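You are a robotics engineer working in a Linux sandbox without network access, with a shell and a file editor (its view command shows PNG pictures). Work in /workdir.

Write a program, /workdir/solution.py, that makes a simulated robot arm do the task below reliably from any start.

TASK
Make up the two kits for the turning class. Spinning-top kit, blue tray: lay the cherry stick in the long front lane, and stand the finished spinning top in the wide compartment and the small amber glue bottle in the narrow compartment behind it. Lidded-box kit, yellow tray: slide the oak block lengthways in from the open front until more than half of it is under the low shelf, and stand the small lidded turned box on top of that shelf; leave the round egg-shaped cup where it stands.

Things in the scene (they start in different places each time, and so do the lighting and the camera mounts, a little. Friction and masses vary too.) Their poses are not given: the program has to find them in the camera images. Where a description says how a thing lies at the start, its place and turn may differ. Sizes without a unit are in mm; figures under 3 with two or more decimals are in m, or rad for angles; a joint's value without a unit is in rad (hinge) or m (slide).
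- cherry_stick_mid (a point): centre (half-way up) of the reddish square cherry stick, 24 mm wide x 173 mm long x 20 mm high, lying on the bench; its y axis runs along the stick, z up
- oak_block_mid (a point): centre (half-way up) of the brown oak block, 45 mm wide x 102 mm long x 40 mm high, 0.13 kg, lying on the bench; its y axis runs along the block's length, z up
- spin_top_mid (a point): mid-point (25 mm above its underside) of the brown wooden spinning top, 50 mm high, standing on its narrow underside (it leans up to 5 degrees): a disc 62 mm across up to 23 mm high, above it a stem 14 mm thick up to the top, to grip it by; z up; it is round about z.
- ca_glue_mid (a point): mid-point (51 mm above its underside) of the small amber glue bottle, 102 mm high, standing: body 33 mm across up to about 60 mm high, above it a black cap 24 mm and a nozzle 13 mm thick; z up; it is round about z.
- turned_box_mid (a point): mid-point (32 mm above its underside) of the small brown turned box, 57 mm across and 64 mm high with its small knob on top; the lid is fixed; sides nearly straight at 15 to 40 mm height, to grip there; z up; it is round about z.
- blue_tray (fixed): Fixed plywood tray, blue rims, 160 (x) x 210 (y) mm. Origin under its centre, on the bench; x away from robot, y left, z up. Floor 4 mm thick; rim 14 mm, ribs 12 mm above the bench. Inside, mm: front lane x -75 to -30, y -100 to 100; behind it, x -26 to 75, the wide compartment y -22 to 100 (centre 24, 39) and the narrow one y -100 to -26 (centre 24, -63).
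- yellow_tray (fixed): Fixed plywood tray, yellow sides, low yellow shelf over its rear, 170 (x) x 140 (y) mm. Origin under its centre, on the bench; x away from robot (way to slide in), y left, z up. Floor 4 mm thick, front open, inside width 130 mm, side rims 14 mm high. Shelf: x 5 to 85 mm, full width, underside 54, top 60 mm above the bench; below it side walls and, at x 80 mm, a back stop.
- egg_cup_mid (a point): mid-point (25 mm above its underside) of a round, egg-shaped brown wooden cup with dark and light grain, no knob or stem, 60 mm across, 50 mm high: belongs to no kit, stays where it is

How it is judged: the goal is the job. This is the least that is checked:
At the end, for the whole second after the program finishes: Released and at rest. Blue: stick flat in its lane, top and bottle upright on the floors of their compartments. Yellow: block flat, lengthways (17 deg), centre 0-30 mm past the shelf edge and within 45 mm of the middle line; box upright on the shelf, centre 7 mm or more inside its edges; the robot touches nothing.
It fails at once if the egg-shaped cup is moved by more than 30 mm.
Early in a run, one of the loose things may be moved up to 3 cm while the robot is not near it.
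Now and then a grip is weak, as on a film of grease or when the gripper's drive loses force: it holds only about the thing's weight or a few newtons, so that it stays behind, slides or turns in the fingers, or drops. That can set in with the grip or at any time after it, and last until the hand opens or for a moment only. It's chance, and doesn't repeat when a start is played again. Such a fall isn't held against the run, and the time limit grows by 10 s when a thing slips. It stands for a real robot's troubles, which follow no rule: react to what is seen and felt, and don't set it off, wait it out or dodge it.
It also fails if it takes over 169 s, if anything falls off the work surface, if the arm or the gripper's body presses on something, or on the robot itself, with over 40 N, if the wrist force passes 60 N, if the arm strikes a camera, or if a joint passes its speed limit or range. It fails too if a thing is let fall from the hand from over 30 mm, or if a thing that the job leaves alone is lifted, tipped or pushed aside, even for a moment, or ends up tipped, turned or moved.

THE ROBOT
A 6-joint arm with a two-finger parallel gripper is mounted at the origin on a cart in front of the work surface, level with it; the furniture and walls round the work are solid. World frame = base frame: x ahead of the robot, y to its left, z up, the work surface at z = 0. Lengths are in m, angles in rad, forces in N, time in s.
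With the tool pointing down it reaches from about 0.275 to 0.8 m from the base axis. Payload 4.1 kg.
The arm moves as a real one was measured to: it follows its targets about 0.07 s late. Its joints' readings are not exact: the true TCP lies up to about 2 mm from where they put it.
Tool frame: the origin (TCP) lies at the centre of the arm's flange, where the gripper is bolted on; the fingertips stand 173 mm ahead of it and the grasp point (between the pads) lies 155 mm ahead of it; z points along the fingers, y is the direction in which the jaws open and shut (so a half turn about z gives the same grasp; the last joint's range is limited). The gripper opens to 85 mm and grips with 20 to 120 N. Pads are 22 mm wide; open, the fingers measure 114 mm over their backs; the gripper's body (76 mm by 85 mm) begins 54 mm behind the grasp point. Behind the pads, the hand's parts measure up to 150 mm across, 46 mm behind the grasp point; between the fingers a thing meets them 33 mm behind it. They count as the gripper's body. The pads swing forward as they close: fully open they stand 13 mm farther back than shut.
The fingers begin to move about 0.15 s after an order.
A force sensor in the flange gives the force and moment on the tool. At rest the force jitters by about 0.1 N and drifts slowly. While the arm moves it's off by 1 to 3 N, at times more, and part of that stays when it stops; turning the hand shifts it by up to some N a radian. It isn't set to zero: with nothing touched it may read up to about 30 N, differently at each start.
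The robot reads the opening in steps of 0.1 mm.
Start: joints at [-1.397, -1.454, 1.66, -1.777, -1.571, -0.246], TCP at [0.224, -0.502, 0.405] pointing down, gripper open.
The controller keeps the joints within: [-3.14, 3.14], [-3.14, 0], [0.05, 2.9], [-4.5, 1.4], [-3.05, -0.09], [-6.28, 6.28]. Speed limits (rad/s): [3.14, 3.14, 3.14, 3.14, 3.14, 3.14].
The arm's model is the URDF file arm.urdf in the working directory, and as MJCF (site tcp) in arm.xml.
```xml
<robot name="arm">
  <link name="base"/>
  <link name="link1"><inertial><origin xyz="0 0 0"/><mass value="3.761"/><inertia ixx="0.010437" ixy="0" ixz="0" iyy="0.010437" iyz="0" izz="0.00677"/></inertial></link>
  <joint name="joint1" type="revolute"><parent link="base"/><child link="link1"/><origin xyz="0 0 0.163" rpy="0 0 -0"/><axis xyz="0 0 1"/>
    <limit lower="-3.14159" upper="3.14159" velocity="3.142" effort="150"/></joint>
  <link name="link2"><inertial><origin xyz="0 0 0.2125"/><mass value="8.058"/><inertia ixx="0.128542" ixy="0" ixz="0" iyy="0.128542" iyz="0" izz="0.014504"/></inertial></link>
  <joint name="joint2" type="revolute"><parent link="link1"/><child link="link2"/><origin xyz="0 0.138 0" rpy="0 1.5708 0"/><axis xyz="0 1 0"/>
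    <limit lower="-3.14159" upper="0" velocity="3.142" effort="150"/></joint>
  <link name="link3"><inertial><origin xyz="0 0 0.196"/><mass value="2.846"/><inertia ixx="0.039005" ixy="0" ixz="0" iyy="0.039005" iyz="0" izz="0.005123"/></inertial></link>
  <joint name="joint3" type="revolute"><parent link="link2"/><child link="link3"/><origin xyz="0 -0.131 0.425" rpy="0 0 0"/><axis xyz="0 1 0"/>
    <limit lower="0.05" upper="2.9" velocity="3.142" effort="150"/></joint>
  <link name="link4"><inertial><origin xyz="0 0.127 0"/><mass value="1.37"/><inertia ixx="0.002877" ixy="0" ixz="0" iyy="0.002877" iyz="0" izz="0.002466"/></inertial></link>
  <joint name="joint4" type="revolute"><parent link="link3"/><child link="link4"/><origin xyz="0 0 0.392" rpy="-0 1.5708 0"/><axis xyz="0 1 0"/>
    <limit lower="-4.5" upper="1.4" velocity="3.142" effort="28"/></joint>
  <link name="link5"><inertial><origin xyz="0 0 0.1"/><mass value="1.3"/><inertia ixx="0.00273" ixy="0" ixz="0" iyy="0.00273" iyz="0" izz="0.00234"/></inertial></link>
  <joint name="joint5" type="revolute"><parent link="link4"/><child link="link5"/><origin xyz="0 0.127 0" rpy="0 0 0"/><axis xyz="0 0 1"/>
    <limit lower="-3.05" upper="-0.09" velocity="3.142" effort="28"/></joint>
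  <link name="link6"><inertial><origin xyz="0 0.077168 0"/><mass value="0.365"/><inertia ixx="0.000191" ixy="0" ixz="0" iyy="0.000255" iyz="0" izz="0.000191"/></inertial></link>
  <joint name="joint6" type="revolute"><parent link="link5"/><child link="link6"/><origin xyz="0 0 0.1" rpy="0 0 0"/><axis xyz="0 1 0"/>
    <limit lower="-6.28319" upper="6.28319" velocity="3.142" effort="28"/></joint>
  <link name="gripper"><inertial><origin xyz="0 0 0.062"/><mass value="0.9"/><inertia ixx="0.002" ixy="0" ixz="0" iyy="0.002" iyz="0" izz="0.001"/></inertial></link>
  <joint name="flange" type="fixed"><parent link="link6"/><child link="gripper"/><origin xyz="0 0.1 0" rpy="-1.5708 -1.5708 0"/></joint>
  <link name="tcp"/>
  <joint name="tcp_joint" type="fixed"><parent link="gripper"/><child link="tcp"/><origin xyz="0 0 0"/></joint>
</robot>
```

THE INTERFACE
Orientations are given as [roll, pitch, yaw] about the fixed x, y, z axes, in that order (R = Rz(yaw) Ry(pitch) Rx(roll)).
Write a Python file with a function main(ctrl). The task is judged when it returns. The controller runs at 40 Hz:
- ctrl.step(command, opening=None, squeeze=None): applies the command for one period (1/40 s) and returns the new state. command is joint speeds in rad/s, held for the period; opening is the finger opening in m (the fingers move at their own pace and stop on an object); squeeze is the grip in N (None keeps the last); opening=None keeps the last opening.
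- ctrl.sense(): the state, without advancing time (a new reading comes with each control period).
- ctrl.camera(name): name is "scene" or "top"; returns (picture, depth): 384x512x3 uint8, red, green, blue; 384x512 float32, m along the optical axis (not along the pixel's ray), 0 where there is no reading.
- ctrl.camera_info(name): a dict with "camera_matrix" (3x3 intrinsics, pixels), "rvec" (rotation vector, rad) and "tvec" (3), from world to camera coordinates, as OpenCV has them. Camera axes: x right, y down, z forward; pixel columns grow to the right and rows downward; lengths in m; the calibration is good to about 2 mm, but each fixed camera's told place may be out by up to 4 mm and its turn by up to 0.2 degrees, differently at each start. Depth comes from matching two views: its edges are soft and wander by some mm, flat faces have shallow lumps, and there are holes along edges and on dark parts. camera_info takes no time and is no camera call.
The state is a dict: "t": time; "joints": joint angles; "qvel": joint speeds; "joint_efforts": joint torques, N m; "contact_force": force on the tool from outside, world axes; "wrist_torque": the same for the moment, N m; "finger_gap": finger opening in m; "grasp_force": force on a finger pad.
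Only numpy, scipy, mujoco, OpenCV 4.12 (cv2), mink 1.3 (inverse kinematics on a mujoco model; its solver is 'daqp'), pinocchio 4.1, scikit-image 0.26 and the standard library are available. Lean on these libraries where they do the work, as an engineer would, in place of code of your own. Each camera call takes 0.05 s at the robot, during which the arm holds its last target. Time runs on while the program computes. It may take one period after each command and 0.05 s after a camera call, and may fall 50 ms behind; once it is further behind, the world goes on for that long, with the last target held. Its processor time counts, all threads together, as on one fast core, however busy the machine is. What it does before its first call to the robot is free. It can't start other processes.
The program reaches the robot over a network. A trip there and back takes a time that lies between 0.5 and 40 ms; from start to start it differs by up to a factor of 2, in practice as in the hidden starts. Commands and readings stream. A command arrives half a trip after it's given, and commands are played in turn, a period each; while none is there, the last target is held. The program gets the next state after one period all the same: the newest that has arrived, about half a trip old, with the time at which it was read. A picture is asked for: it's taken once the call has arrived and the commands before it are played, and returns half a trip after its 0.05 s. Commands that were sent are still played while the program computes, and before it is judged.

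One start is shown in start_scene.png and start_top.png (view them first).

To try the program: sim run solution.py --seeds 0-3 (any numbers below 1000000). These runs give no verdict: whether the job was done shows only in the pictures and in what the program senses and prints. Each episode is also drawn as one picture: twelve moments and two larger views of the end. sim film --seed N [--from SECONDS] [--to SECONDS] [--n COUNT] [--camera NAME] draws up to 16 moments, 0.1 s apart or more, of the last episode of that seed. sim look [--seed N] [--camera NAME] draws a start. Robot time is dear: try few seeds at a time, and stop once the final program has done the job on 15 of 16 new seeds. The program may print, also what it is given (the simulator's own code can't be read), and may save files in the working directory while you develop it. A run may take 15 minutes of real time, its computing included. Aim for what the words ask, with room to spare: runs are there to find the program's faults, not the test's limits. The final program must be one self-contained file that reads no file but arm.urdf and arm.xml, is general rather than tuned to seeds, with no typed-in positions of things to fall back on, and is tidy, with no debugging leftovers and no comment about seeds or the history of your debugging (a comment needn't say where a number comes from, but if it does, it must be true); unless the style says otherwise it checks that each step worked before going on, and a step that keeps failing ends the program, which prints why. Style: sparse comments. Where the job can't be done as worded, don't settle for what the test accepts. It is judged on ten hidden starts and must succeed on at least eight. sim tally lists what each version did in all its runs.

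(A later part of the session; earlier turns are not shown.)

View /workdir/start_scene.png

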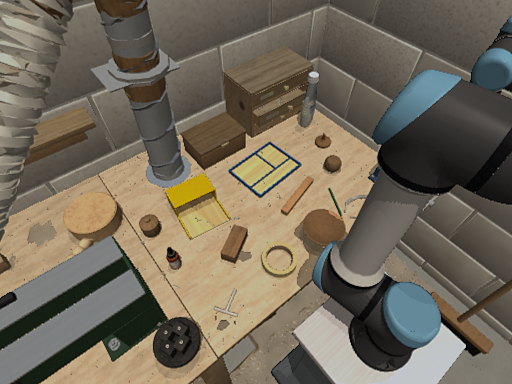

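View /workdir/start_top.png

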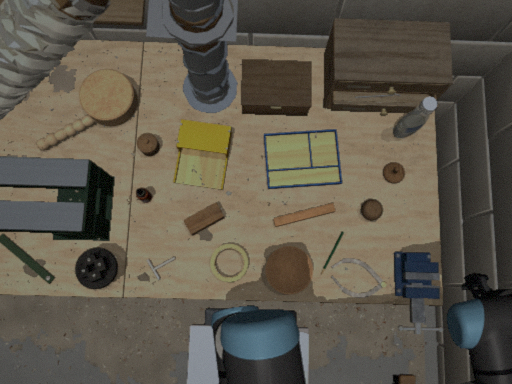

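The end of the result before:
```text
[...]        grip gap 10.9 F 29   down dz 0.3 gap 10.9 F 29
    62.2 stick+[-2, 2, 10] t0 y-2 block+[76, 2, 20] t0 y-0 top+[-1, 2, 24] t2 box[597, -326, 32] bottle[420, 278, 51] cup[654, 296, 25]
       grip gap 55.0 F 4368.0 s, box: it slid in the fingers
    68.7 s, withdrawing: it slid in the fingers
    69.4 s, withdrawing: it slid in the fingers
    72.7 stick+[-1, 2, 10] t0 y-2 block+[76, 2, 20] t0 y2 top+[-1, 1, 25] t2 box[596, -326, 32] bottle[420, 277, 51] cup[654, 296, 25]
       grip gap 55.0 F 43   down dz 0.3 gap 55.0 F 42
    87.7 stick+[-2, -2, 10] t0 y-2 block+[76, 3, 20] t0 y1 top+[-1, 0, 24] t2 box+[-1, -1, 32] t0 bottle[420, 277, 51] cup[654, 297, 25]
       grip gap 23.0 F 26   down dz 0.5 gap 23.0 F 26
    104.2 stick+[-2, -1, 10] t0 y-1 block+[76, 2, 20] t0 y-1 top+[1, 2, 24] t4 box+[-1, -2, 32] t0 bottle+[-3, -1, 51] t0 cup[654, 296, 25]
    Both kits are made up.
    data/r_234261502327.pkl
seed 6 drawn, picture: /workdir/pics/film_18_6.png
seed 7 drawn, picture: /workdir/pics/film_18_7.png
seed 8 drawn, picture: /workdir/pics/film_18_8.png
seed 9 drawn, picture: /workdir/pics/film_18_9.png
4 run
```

```bash
cd /workdir; cat > tr.py <<'E'
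import sys,pickle,numpy as np,solution as S
d=pickle.load(open(sys.argv[1],'rb'));kin=S.Kinematics()
t0,t1,n=float(sys.argv[2]),float(sys.argv[3]),int(sys.argv[4])
L=[x for x in d['log'] if t0<=x[0]['t']<=t1];f0=L[0][0]['contact_force'];m0=L[0][0]['wrist_torque']
np.set_printoptions(suppress=True)
for i,(s,k) in enumerate(L):
    if i%n==0 or k: print(f"{s['t']:.2f}",np.round(kin.forward(s['joints']).p*1e3,1),np.round(s['contact_force']-f0,1),np.round(s['wrist_torque']-m0,2),round(s['finger_gap']*1e3,1),round(s['grasp_force'],1),k or '')
E
mv tr.py trc.py
python3 trc.py data/r_208990560678.pkl 56.5 60.2 3; echo; python3 trc.py data/r_114599047325.pkl 22 29.8 5; echo; python3 trc.py data/r_234261502327.pkl 66.5 70 4; sim film --seed 7 --from 57.5 --to 60 --n 12; sim film --seed 8 --from 22.5 --to 30 --n 12
```

```text
56.52 [602.7 324.6  65.4] [0. 0. 0.] [0. 0. 0.] 85.0 0.0 
56.59 [602.7 324.6  63.2] [0.5 0.2 0.6] [ 0.01 -0.    0.01] 85.0 0.0 
56.67 [602.7 324.6  61.1] [ 0.4  0.4 -0.1] [0.01 0.   0.01] 85.0 0.0 
56.74 [602.7 324.6  59. ] [ 0.3 -0.   0.5] [0.01 0.   0.01] 85.0 0.0 
56.82 [602.7 324.6  56.9] [0.7 0.1 0.4] [-0.01 -0.    0.  ] 85.0 0.0 
56.89 [602.7 324.6  54.8] [0.9 0.8 0.4] [-0.    0.    0.01] 85.0 0.0 
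56.97 [602.7 324.6  52.7] [1.3 0.5 0.6] [-0.   -0.01  0.  ] 85.0 0.0 
57.04 [602.7 324.6  50.6] [1.  0.1 0.4] [-0.   -0.01 -0.  ] 85.0 0.0 
57.12 [602.7 324.6  48.5] [0.2 0.9 0.4] [0.01 0.01 0.01] 85.0 0.0 
57.19 [602.7 324.6  46.3] [-0.   0.   0.7] [ 0.   -0.    0.01] 85.0 0.0 
57.27 [602.7 324.6  44.2] [0.7 0.3 0.4] [0.02 0.   0.01] 85.0 0.0 
57.34 [602.7 324.6  42.1] [1.  0.4 0.3] [ 0.01 -0.    0.01] 85.0 0.0 
57.42 [602.7 324.6  40. ] [ 0.8  0.4 -0.4] [-0.  0.  0.] 85.0 0.0 
57.49 [602.7 324.6  37.9] [ 0.5  0.5 -0. ] [ 0.01  0.   -0.  ] 85.0 0.0 
57.57 [602.6 324.5  36.1] [ 0.2  0.6 -0. ] [0.   0.01 0.01] 85.0 0.0 {'opening': 0.0, 'squeeze': 40}
57.64 [602.6 324.5  35.9] [0.7 0.4 0. ] [ 0.01 -0.    0.01] 85.0 0.0 
57.72 [602.7 324.6  36. ] [ 0.8  0.7 -0.1] [ 0.01 -0.01  0.  ] 83.6 0.0 
57.79 [602.7 324.6  36. ] [0.5 0.6 0.3] [ 0.01 -0.    0.01] 73.9 0.0 
57.87 [602.7 324.6  36.1] [1.3 1.  0.7] [ 0.09 -0.17  0.01] 63.4 0.3 
57.94 [602.8 324.6  36.4] [2.5 1.7 1.9] [ 0.16 -0.21  0.  ] 55.1 42.3 
58.02 [602.8 324.6  36.4] [-0.3  0.4  3.9] [-0.06  0.23  0.01] 55.1 42.4 
58.09 [602.8 324.6  36.4] [0.6 0.9 3.1] [ 0.1  -0.13  0.01] 55.1 42.4 
58.17 [602.8 324.6  36.3] [ 0.2  0.5 -0.5] [0.01 0.   0.01] 55.8 17.4 
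58.24 [602.6 324.5  36.4] [ 0.1  0.5 -0.1] [0.01 0.02 0.  ] 56.2 2.0 
58.32 [602.6 324.5  37.5] [ 0.1  0.9 -0.7] [ 0.01 -0.    0.01] 56.4 1.5 
58.39 [602.6 324.6  39.6] [ 0.7  0.5 -1.3] [ 0.01 -0.01 -0.  ] 56.4 1.5 
58.47 [602.6 324.6  43. ] [ 0.8  1.  -0.6] [ 0.03 -0.02  0.01] 56.4 1.4 
58.54 [602.6 324.6  47.8] [ 0.7  0.4 -0.3] [ 0.02 -0.04  0.  ] 56.4 1.3 
58.62 [602.6 324.6  53.9] [ 1.4 -0.1 -0.7] [ 0.03 -0.04 -0.  ] 56.4 1.2 
58.69 [602.6 324.6  61.2] [ 1.7 -0.5 -0.2] [-0.02  0.04  0.  ] 56.2 0.6 
58.77 [602.6 324.6  69.3] [ 0.2  1.1 -0.4] [0.01 0.02 0.01] 46.1 0.0 
58.84 [603.  324.7  75.4] [0.3 0.2 1.7] [ 0.02 -0.    0.01] 34.5 0.0 
58.92 [602.8 324.6  76. ] [-4.8 -1.8 11.3] [-0.75  1.37 -0.02] 22.5 12.3 
58.99 [603.6 324.7  78.1] [-15.7  -7.4  50.9] [-2.41  4.64 -0.05] 10.5 39.2 
59.07 [604.4 324.9  80.4] [-15.5  -7.6  57.9] [-2.37  4.39 -0.04] 1.0 35.6 
59.14 [604.6 325.   80.8] [-15.1  -7.   54.6] [-2.22  4.19 -0.03] 0.4 32.9 
59.22 [604.5 325.   80.8] [-15.4  -7.4  54.8] [-2.21  4.18 -0.04] 0.4 32.9 
59.29 [604.5 325.   80.8] [-15.   -7.4  54.7] [-2.21  4.18 -0.04] 0.4 32.9 
59.37 [604.5 325.   80.8] [-14.9  -7.1  54. ] [-2.18  4.13 -0.04] 0.4 32.5 
59.44 [604.3 324.9  81.1] [-11.3  -6.   41.1] [-1.77  3.17 -0.03] 0.4 26.0 
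59.52 [603.7 324.7  82. ] [-3.5 -2.5 12. ] [-0.72  1.05 -0.01] 0.2 9.6 
59.59 [604.4 324.9  82.5] [-2.6 -1.  10.5] [-0.48  0.86 -0.01] 0.1 7.7 
59.67 [604.5 324.9  82.5] [-3.4 -1.2 12. ] [-0.56  1.02 -0.  ] 0.1 8.7 
59.74 [604.4 324.9  82.6] [-2.4 -1.   7.8] [-0.41  0.73 -0.  ] 0.1 6.3 
59.82 [604.1 324.8  84.2] [ 0.2  0.7 -1.1] [-0.    0.03  0.  ] 0.0 0.0 
59.89 [604.  324.8  89.7] [-0.6  1.5 -0.9] [0.   0.02 0.  ] 0.0 0.0 
59.97 [604.  324.8 100. ] [-0.1  1.2 -1.6] [-0.    0.03  0.  ] 0.0 0.0 
60.04 [604.1 324.8 114.1] [ 0.9  0.6 -1.7] [0.01 0.02 0.01] 0.0 0.0 
60.12 [604.2 324.9 129.7] [-0.6  0.1  0.1] [ 0.    0.03 -0.  ] 0.0 0.0 
60.19 [604.3 324.9 144.2] [0.5 0.2 1.8] [0.01 0.03 0.  ] 0.0 0.0 

22.00 [480.4 125.4  41.4] [0. 0. 0.] [0. 0. 0.] 48.0 0.0 
22.12 [480.5 125.4  38.4] [-0.7 -0.8 -0.4] [0.   0.01 0.  ] 48.0 0.0 
22.25 [480.5 125.4  34.9] [-0.4 -0.1 -0.2] [0.   0.01 0.  ] 48.0 0.0 
22.38 [480.5 125.4  31.5] [ 0.1 -0.6 -1.1] [ 0.    0.01 -0.01] 48.0 0.0 
22.48 [480.3 125.4  29.2] [-0.1 -0.2 -1.1] [-0.    0.02 -0.  ] 48.0 0.0 {'opening': 0.0, 'squeeze': 40}
22.50 [480.3 125.4  29. ] [ 0.1 -0.1 -1. ] [-0.    0.02 -0.  ] 48.0 0.0 
22.62 [480.4 125.4  29. ] [-0.1 -0.1 -0.4] [-0.    0.01 -0.  ] 46.6 0.0 
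22.75 [480.4 125.4  29. ] [ 0.  -0.4 -0.6] [ 0.    0.01 -0.01] 28.5 0.0 
22.88 [480.5 125.4  29.2] [-1.1 -0.3  2.6] [0.03 0.2  0.01] 22.8 39.9 
23.00 [480.5 125.4  29.2] [ 0.6 -0.1 -0.3] [ 0.03 -0.14 -0.  ] 22.8 39.6 
23.12 [480.3 125.4  30.8] [-0.3  0.  -1.3] [-0.01  0.02  0.  ] 22.8 39.5 
23.25 [480.4 125.4  37.5] [-0.4  0.5 -1.8] [-0.01  0.02  0.  ] 22.8 39.5 
23.38 [480.4 125.4  48.5] [-0.8 -0.6 -1.9] [-0.01  0.03 -0.  ] 22.8 39.5 
23.50 [480.6 125.4  59.3] [ 0.8 -0.  -0.9] [-0.01  0.02 -0.  ] 22.8 39.5 
23.62 [480.5 125.4  65.6] [-0.6 -0.3 -1.5] [-0.    0.02  0.  ] 22.8 39.5 
23.75 [480.4 125.4  67. ] [-0.4 -0.3 -1.4] [-0.    0.02  0.01] 22.8 39.5 
23.88 [480.4 125.4  67. ] [-0.5 -0.5 -1.7] [0.   0.02 0.01] 22.8 39.5 
24.00 [480.7 125.5  66.9] [-1.1 -0.9 -1.4] [-0.02  0.05 -0.  ] 22.8 39.5 
24.12 [484.1 127.4  66.9] [-1.1 -1.5 -1. ] [-0.04  0.09 -0.  ] 22.8 39.5 
24.25 [493.9 132.6  67.1] [-1.2 -0.4 -1.5] [-0.04  0.1  -0.  ] 22.8 39.5 
24.38 [510.9 141.7  67.1] [-2.1 -0.5 -1.5] [-0.02  0.09 -0.01] 22.8 39.5 
24.50 [532.9 153.6  67. ] [-1.  -0.6 -1.6] [ 0.02  0.04 -0.02] 23.6 11.5 
24.62 [555.6 165.9  66.9] [ 1.1 -0.2 -1.7] [ 0.06  0.01 -0.03] 23.6 10.9 
24.75 [574.4 176.   66.8] [-0.7 -2.4 -2.4] [ 0.08 -0.02 -0.04] 23.6 10.8 
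24.88 [586.3 182.4  66.8] [ 1.4 -2.6 -0. ] [ 0.09 -0.01 -0.04] 23.6 10.8 
25.00 [591.2 185.1  66.9] [ 1.6 -2.1 -0.9] [ 0.08  0.01 -0.05] 23.6 10.8 
25.12 [592.  185.5  66.9] [ 0.6 -2.5 -1.5] [ 0.05  0.07 -0.04] 23.6 10.8 
25.25 [592.1 185.5  64.9] [ 1.3 -2.  -0.8] [ 0.05  0.06 -0.04] 23.6 10.8 
25.38 [592.  185.5  59.6] [ 1.2 -2.6 -1.6] [ 0.05  0.06 -0.04] 23.6 10.8 
25.50 [591.9 185.5  57.8] [ 0.8 -2.  -1.4] [ 0.05  0.06 -0.04] 23.6 10.8 
25.62 [592.1 185.5  57.4] [ 0.8 -2.1 -1.1] [ 0.05  0.06 -0.05] 23.6 10.8 
25.75 [592.  185.5  55.4] [ 0.4 -2.7 -1. ] [ 0.05  0.06 -0.04] 23.6 10.8 
25.88 [592.1 185.5  53.4] [ 1.1 -2.8 -1.1] [ 0.05  0.07 -0.04] 23.6 10.8 
26.00 [592.  185.5  51.4] [ 0.7 -2.5 -0.7] [ 0.05  0.06 -0.05] 23.6 10.8 
26.12 [592.  185.5  49.4] [ 0.3 -2.2 -1.4] [ 0.05  0.07 -0.05] 23.6 10.8 
26.25 [592.  185.5  47.4] [ 0.4 -2.8 -1.8] [ 0.05  0.06 -0.04] 23.6 10.8 
26.38 [592.  185.5  45.4] [ 1.3 -2.6 -1.4] [ 0.05  0.06 -0.06] 23.6 10.8 
26.50 [592.  185.5  43.4] [ 1.3 -1.9 -0.9] [ 0.05  0.06 -0.04] 23.6 10.8 
26.62 [592.  185.5  41.4] [ 0.9 -2.4 -1.3] [ 0.06  0.07 -0.04] 23.6 10.8 
26.75 [592.  185.5  39.4] [ 0.5 -2.3 -0.8] [ 0.05  0.06 -0.04] 23.6 10.8 
26.88 [592.  185.5  37.4] [ 0.5 -2.  -0.9] [ 0.05  0.06 -0.04] 23.6 10.8 
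27.00 [592.  185.5  35.7] [ 0.5 -2.2 -1.1] [ 0.05  0.06 -0.04] 23.6 10.8 
27.12 [592.  185.5  34.7] [ 1.  -2.5 -1. ] [ 0.05  0.06 -0.04] 23.6 10.8 
27.25 [592.  185.5  33.7] [ 0.6 -2.4 -1.1] [ 0.05  0.06 -0.04] 23.6 10.8 
27.38 [592.  185.5  32.7] [ 0.  -2.9  0.4] [ 0.02  0.36 -0.05] 23.6 10.9 
27.50 [592.  185.5  31.7] [-0.2 -2.5  0.6] [ 0.02  0.36 -0.05] 23.8 10.8 
27.62 [592.  185.5  30.7] [-0.3 -2.7  0.7] [ 0.02  0.38 -0.05] 23.8 10.8 
27.75 [592.  185.5  29.7] [-0.7 -2.4  0.6] [ 0.02  0.38 -0.04] 23.8 10.9 
27.88 [592.  185.5  28.7] [-0.6 -2.6  0.6] [ 0.02  0.38 -0.05] 23.8 10.8 
28.00 [592.  185.5  27.7] [-0.7 -2.7  0.7] [ 0.02  0.37 -0.05] 23.8 10.9 
28.12 [592.  185.5  26.7] [-0.7 -2.8  0.6] [ 0.02  0.37 -0.04] 23.8 10.8 
28.25 [592.2 185.5  26.6] [ 0.4 -2.5  0.1] [ 0.05  0.08 -0.04] 23.8 9.1 
28.32 [592.1 185.5  26.6] [ 0.8 -2.7  0. ] [ 0.05  0.08 -0.04] 23.8 9.1 {'opening': 0.04475, 'squeeze': None}
28.38 [592.1 185.5  26.6] [ 0.6 -2.5  0.1] [ 0.05  0.08 -0.04] 23.8 9.1 
28.50 [592.  185.5  26.6] [ 0.5 -2.5 -0.4] [ 0.05  0.07 -0.04] 28.5 0.0 
28.62 [592.8 185.5  26.5] [ 15.1   0.4 -12. ] [ 0.81 -4.02 -0.07] 33.2 38.1 
28.75 [592.8 185.5  26.5] [ 15.1   0.4 -12.9] [ 0.82 -4.1  -0.08] 33.2 38.1 
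28.88 [592.7 185.5  27.1] [ 34.2   3.7 -51.2] [ 1.72 -9.55 -0.09] 33.2 40.1 
29.00 [593.  185.5  26.5] [ 7.9 -1.2 -7.3] [ 0.37 -2.07 -0.07] 33.4 38.8 
29.12 [593.  185.5  26.6] [ 12.2  -0.9 -17.2] [ 0.51 -3.31 -0.07] 33.4 39.2 
29.25 [593.1 185.4  26.5] [ 5.6 -1.6 -4.8] [ 0.4  -1.49 -0.06] 33.4 38.8 
29.38 [593.1 185.5  26.5] [ 5.6 -1.7 -7.3] [ 0.3  -1.46 -0.07] 33.4 39.1 
29.50 [593.  185.4  26.8] [ 16.9   0.  -30.2] [ 0.85 -4.81 -0.07] 33.4 40.1 

66.51 [ 596.6 -326.2   36. ] [0. 0. 0.] [0. 0. 0.] 85.0 0.0 
66.61 [ 596.6 -326.2   36. ] [0.1 0.1 0.1] [-0.    0.    0.01] 73.9 0.0 
66.71 [ 596.6 -326.2   36. ] [ 0.2 -0.1 -0.4] [-0.01  0.    0.  ] 59.8 0.0 
66.81 [ 596.7 -326.4   36.3] [ 0.7 -0.3  2.2] [-0.07 -0.05  0.01] 55.0 42.5 
66.91 [ 596.7 -326.4   36.3] [ 0.4 -0.3  1.9] [-0.06 -0.05  0.01] 55.0 42.5 
67.01 [ 596.6 -326.3   36.4] [ 0.1 -0.3 -1.4] [0.01 0.01 0.01] 55.4 22.4 
67.11 [ 596.5 -326.2   38.6] [ 0.2 -0.1 -2.1] [-0.01 -0.    0.01] 55.9 4.5 
67.21 [ 596.5 -326.2   44.5] [ 0.1  0.2 -1.7] [-0.02  0.02  0.01] 55.9 4.1 
67.31 [ 596.5 -326.2   53.2] [ 0.8  0.6 -1.8] [-0.03  0.04  0.01] 55.9 3.5 
67.41 [ 596.6 -326.3   62.4] [ 0.9  0.2 -0.8] [-0.02  0.01  0.01] 54.1 0.0 
67.51 [ 596.9 -326.6   69.3] [-0.9  1.2  9.5] [ 0.01  0.22 -0.02] 39.5 5.2 
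67.61 [ 597.  -326.7   70.2] [-0.3  0.   7.1] [-0.06  0.1  -0.02] 37.8 4.7 
67.71 [ 597.  -326.6   70.2] [-0.3  0.1  7.4] [-0.05  0.09 -0.01] 37.8 5.0 
67.81 [ 597.  -326.6   70.2] [-0.2  0.3  7.7] [-0.05  0.09 -0.02] 37.8 5.0 
67.91 [ 597.  -326.7   70.2] [-0.4  0.3  7.5] [-0.06  0.09 -0.02] 37.8 5.0 
68.01 [ 597.  -326.6   70.1] [-1.1  0.3  7.4] [ 0.02  0.17 -0.01] 37.9 4.7 
68.11 [ 596.9 -326.6   68.6] [-1.   0.   5.8] [-0.06  0.31 -0.01] 41.4 4.1 
68.21 [ 596.8 -326.6   66.9] [-0.9 -0.3  5.7] [-0.18  0.27  0.  ] 44.8 4.0 
68.31 [ 596.8 -326.7   66.8] [-1.3 -0.1  6.3] [-0.12  0.37 -0.01] 45.0 4.3 
68.41 [ 596.8 -326.7   66.8] [-0.9 -0.2  6.4] [-0.13  0.37 -0.01] 45.0 4.2 
68.51 [ 596.8 -326.7   66.8] [-1.1 -0.4  6.5] [-0.13  0.36 -0.01] 45.0 4.2 
68.61 [ 596.8 -326.6   66.8] [-0.8 -0.2  6.5] [-0.13  0.36 -0.  ] 45.0 4.2 
68.71 [ 596.9 -326.7   66.8] [-1.4 -0.   7. ] [-0.14  0.42 -0.01] 45.0 4.6 
68.81 [ 596.9 -326.8   65.5] [-0.8 -0.8  5.8] [-0.23  0.35  0.  ] 47.5 4.1 
68.91 [ 596.9 -326.7   63.6] [-0.5 -0.3  6.2] [-0.21  0.29 -0.  ] 50.9 4.0 
69.01 [ 596.9 -326.7   63.2] [-1.3 -0.1  6.3] [-0.15  0.38 -0.01] 51.6 4.3 
69.11 [ 596.9 -326.7   63.2] [-0.9 -0.   6. ] [-0.15  0.38 -0.  ] 51.6 4.2 
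69.21 [ 596.9 -326.7   63.2] [-1.2 -0.1  6. ] [-0.15  0.38 -0.  ] 51.6 4.2 
69.31 [ 596.9 -326.7   63.2] [-0.8 -0.1  6.1] [-0.16  0.38 -0.  ] 51.6 4.2 
69.41 [ 596.9 -326.7   63.2] [-1.3 -0.   6.2] [-0.15  0.38 -0.  ] 51.6 4.2 
69.51 [ 597.  -326.8   62.4] [-1.3 -0.   6.2] [-0.24  0.35 -0.  ] 53.0 4.1 
69.61 [ 596.8 -326.6   60.2] [0.4 0.2 0.2] [-0.07  0.12  0.01] 55.5 4.8 
69.71 [ 596.8 -326.7   60.5] [-0.3  0.5 -0.4] [-0.02  0.04  0.01] 55.8 2.6 
69.76 [ 596.9 -326.8   60.9] [-0.5  0.8 -0.5] [-0.03  0.05  0.01] 55.8 1.9 {'opening': 0.073625, 'squeeze': None}
69.81 [ 596.9 -326.8   60.9] [-0.6  0.3 -0.6] [-0.06  0.08  0.01] 55.5 3.1 
69.91 [ 596.9 -326.8   61. ] [-0.3  0.3 -0.4] [ 0.   -0.    0.01] 56.8 0.0 
picture: /workdir/pics/part_0_7.png
picture: /workdir/pics/part_1_8.png
```

View /workdir/pics/part_1_8.png

```bash
cd /workdir; cat > wk.py <<'E'
import sys,pickle,numpy as np,solution as S
kin=S.Kinematics()
for f in sys.argv[1:]:
    d=pickle.load(open(f,'rb'));print(f);on=False;last=None
    for s,k in d['log']:
        if k.get('opening') is not None: on=k['opening']==0;t0=s['t'];last=None;print('  |',end='') if on else None
        if on and s['t']>t0+.35:
            v=(s['finger_gap']*1e3,s['grasp_force'])
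            if last is None or abs(v[0]-last[0])>6 or abs(v[1]-last[1])>max(1,.25*last[1]):
                print(f" t{s['t']:.2f} z{kin.forward(s['joints']).p[2]*1e3:.0f} g{v[0]:.1f} F{v[1]:.1f};",end='');last=v
        if k.get('opening') and last is None and not on: pass
    print()
E
python3 wk.py data/r_*
```

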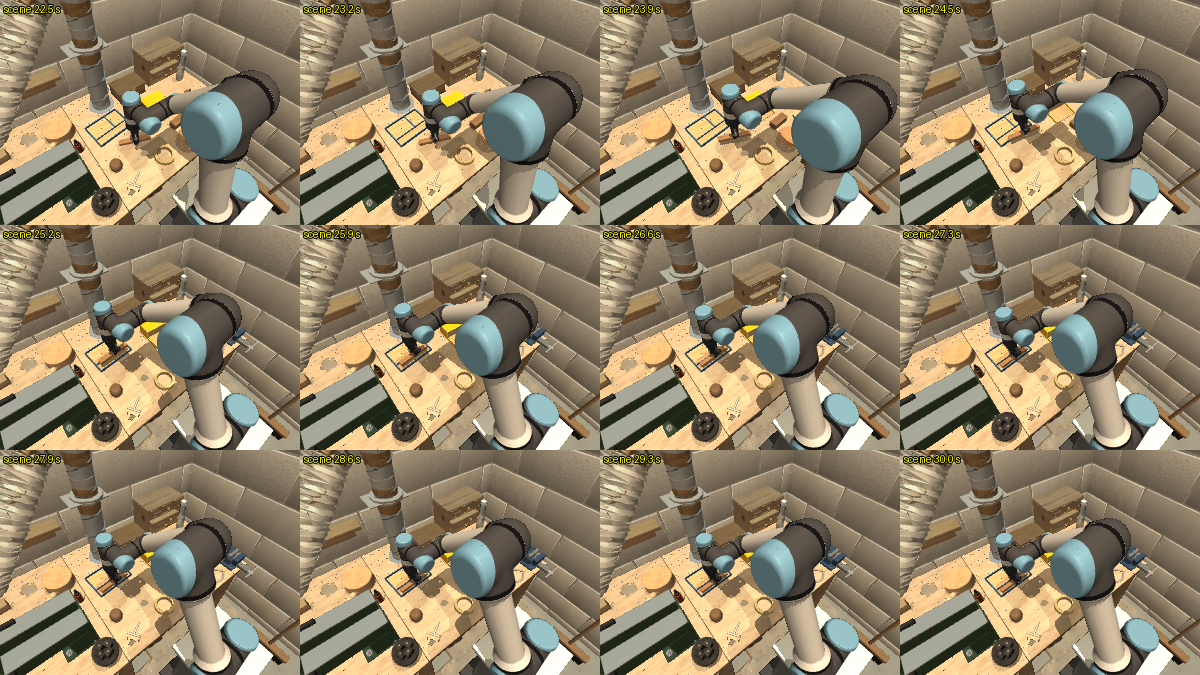

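```text
data/r_114599047325.pkl
  | t12.30 z29 g22.8 F39.9; t12.82 z46 g23.6 F13.6; t12.85 z49 g23.8 F8.7; t13.03 z63 g23.8 F6.3; t13.07 z65 g23.1 F0.0; t13.12 z66 g15.0 F0.0; t13.18 z67 g7.0 F0.0; t13.22 z67 g0.5 F0.0;  | t22.85 z29 g22.8 F39.9; t24.45 z67 g23.5 F15.0; t24.55 z67 g23.6 F11.0;
data/r_189990972132.pkl
  | t5.62 z29 g22.8 F39.8; t5.85 z30 g23.6 F13.4; t5.88 z30 g23.9 F4.3; t5.90 z30 g23.9 F2.5; t6.03 z36 g23.9 F1.5; t6.08 z39 g23.9 F0.2; t6.12 z44 g17.4 F0.0; t6.17 z48 g9.4 F0.0; t6.22 z51 g1.5 F0.0;  | t14.90 z29 g22.8 F39.9;  | t29.63 z37 g44.2 F41.3;  | t51.98 z45 g10.8 F30.4;  | t67.70 z36 g56.1 F0.6; t67.72 z36 g54.9 F42.1;  | t81.40 z80 g24.4 F19.1; t81.42 z80 g23.4 F25.3;
data/r_208990560678.pkl
  | t6.13 z29 g22.8 F39.6;  | t19.02 z37 g44.2 F42.3; t19.98 z75 g44.6 F22.3; t24.88 z41 g44.6 F16.6;  | t41.48 z45 g11.0 F32.4;  | t57.94 z36 g55.1 F42.3; t58.17 z36 g55.8 F17.4; t58.19 z36 g56.0 F7.5; t58.22 z36 g56.2 F3.4; t58.24 z36 g56.2 F2.0; t58.67 z59 g56.4 F0.9; t58.74 z67 g50.0 F0.0; t58.79 z72 g42.2 F0.0; t58.84 z75 g34.5 F0.0; t58.89 z76 g26.5 F0.0; t58.92 z76 g22.5 F12.3; t58.94 z76 g18.5 F26.6; t58.97 z77 g14.5 F34.6; t59.02 z79 g6.6 F43.1; t59.09 z81 g0.5 F33.2; t59.47 z81 g0.2 F21.0; t59.49 z82 g0.2 F14.5; t59.52 z82 g0.2 F9.6; t59.74 z83 g0.1 F6.3; t59.77 z83 g0.1 F3.7; t59.79 z83 g0.0 F0.9;  | t69.22 z36 g56.1 F3.3; t69.24 z36 g55.1 F42.3;  | t82.09 z80 g23.8 F25.8;
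data/r_234261502327.pkl
  | t9.83 z29 g22.8 F39.9; t10.03 z29 g23.5 F19.5; t10.06 z30 g23.8 F10.6; t10.08 z30 g23.9 F4.3; t10.11 z31 g23.9 F2.1; t10.23 z38 g23.9 F1.1; t10.26 z39 g23.9 F0.0; t10.31 z44 g17.1 F0.0; t10.36 z48 g9.0 F0.0; t10.41 z51 g1.2 F0.0;  | t18.45 z29 g22.8 F39.9;  | t31.63 z37 g44.2 F42.2;  | t52.57 z45 g11.0 F32.4;  | t66.76 z36 g55.0 F42.2; t67.01 z36 g55.4 F22.4; t67.03 z37 g55.8 F10.2; t67.06 z37 g55.8 F6.2; t67.11 z39 g55.9 F4.5; t67.33 z56 g55.9 F3.4; t67.38 z60 g55.9 F2.1; t67.41 z62 g54.1 F0.0; t67.46 z66 g46.6 F0.7; t67.48 z68 g42.8 F3.0; t67.51 z69 g39.5 F5.2; t68.08 z69 g40.2 F3.9; t68.73 z67 g45.0 F5.7; t68.78 z66 g46.5 F4.0; t69.46 z63 g51.6 F5.7; t69.51 z62 g53.0 F4.1; t69.58 z61 g55.5 F2.4; t69.61 z60 g55.5 F4.8; t69.68 z60 g55.8 F3.2; t69.73 z61 g55.8 F2.1;  | t77.39 z36 g55.0 F42.2;  | t93.12 z80 g23.2 F25.4;
```

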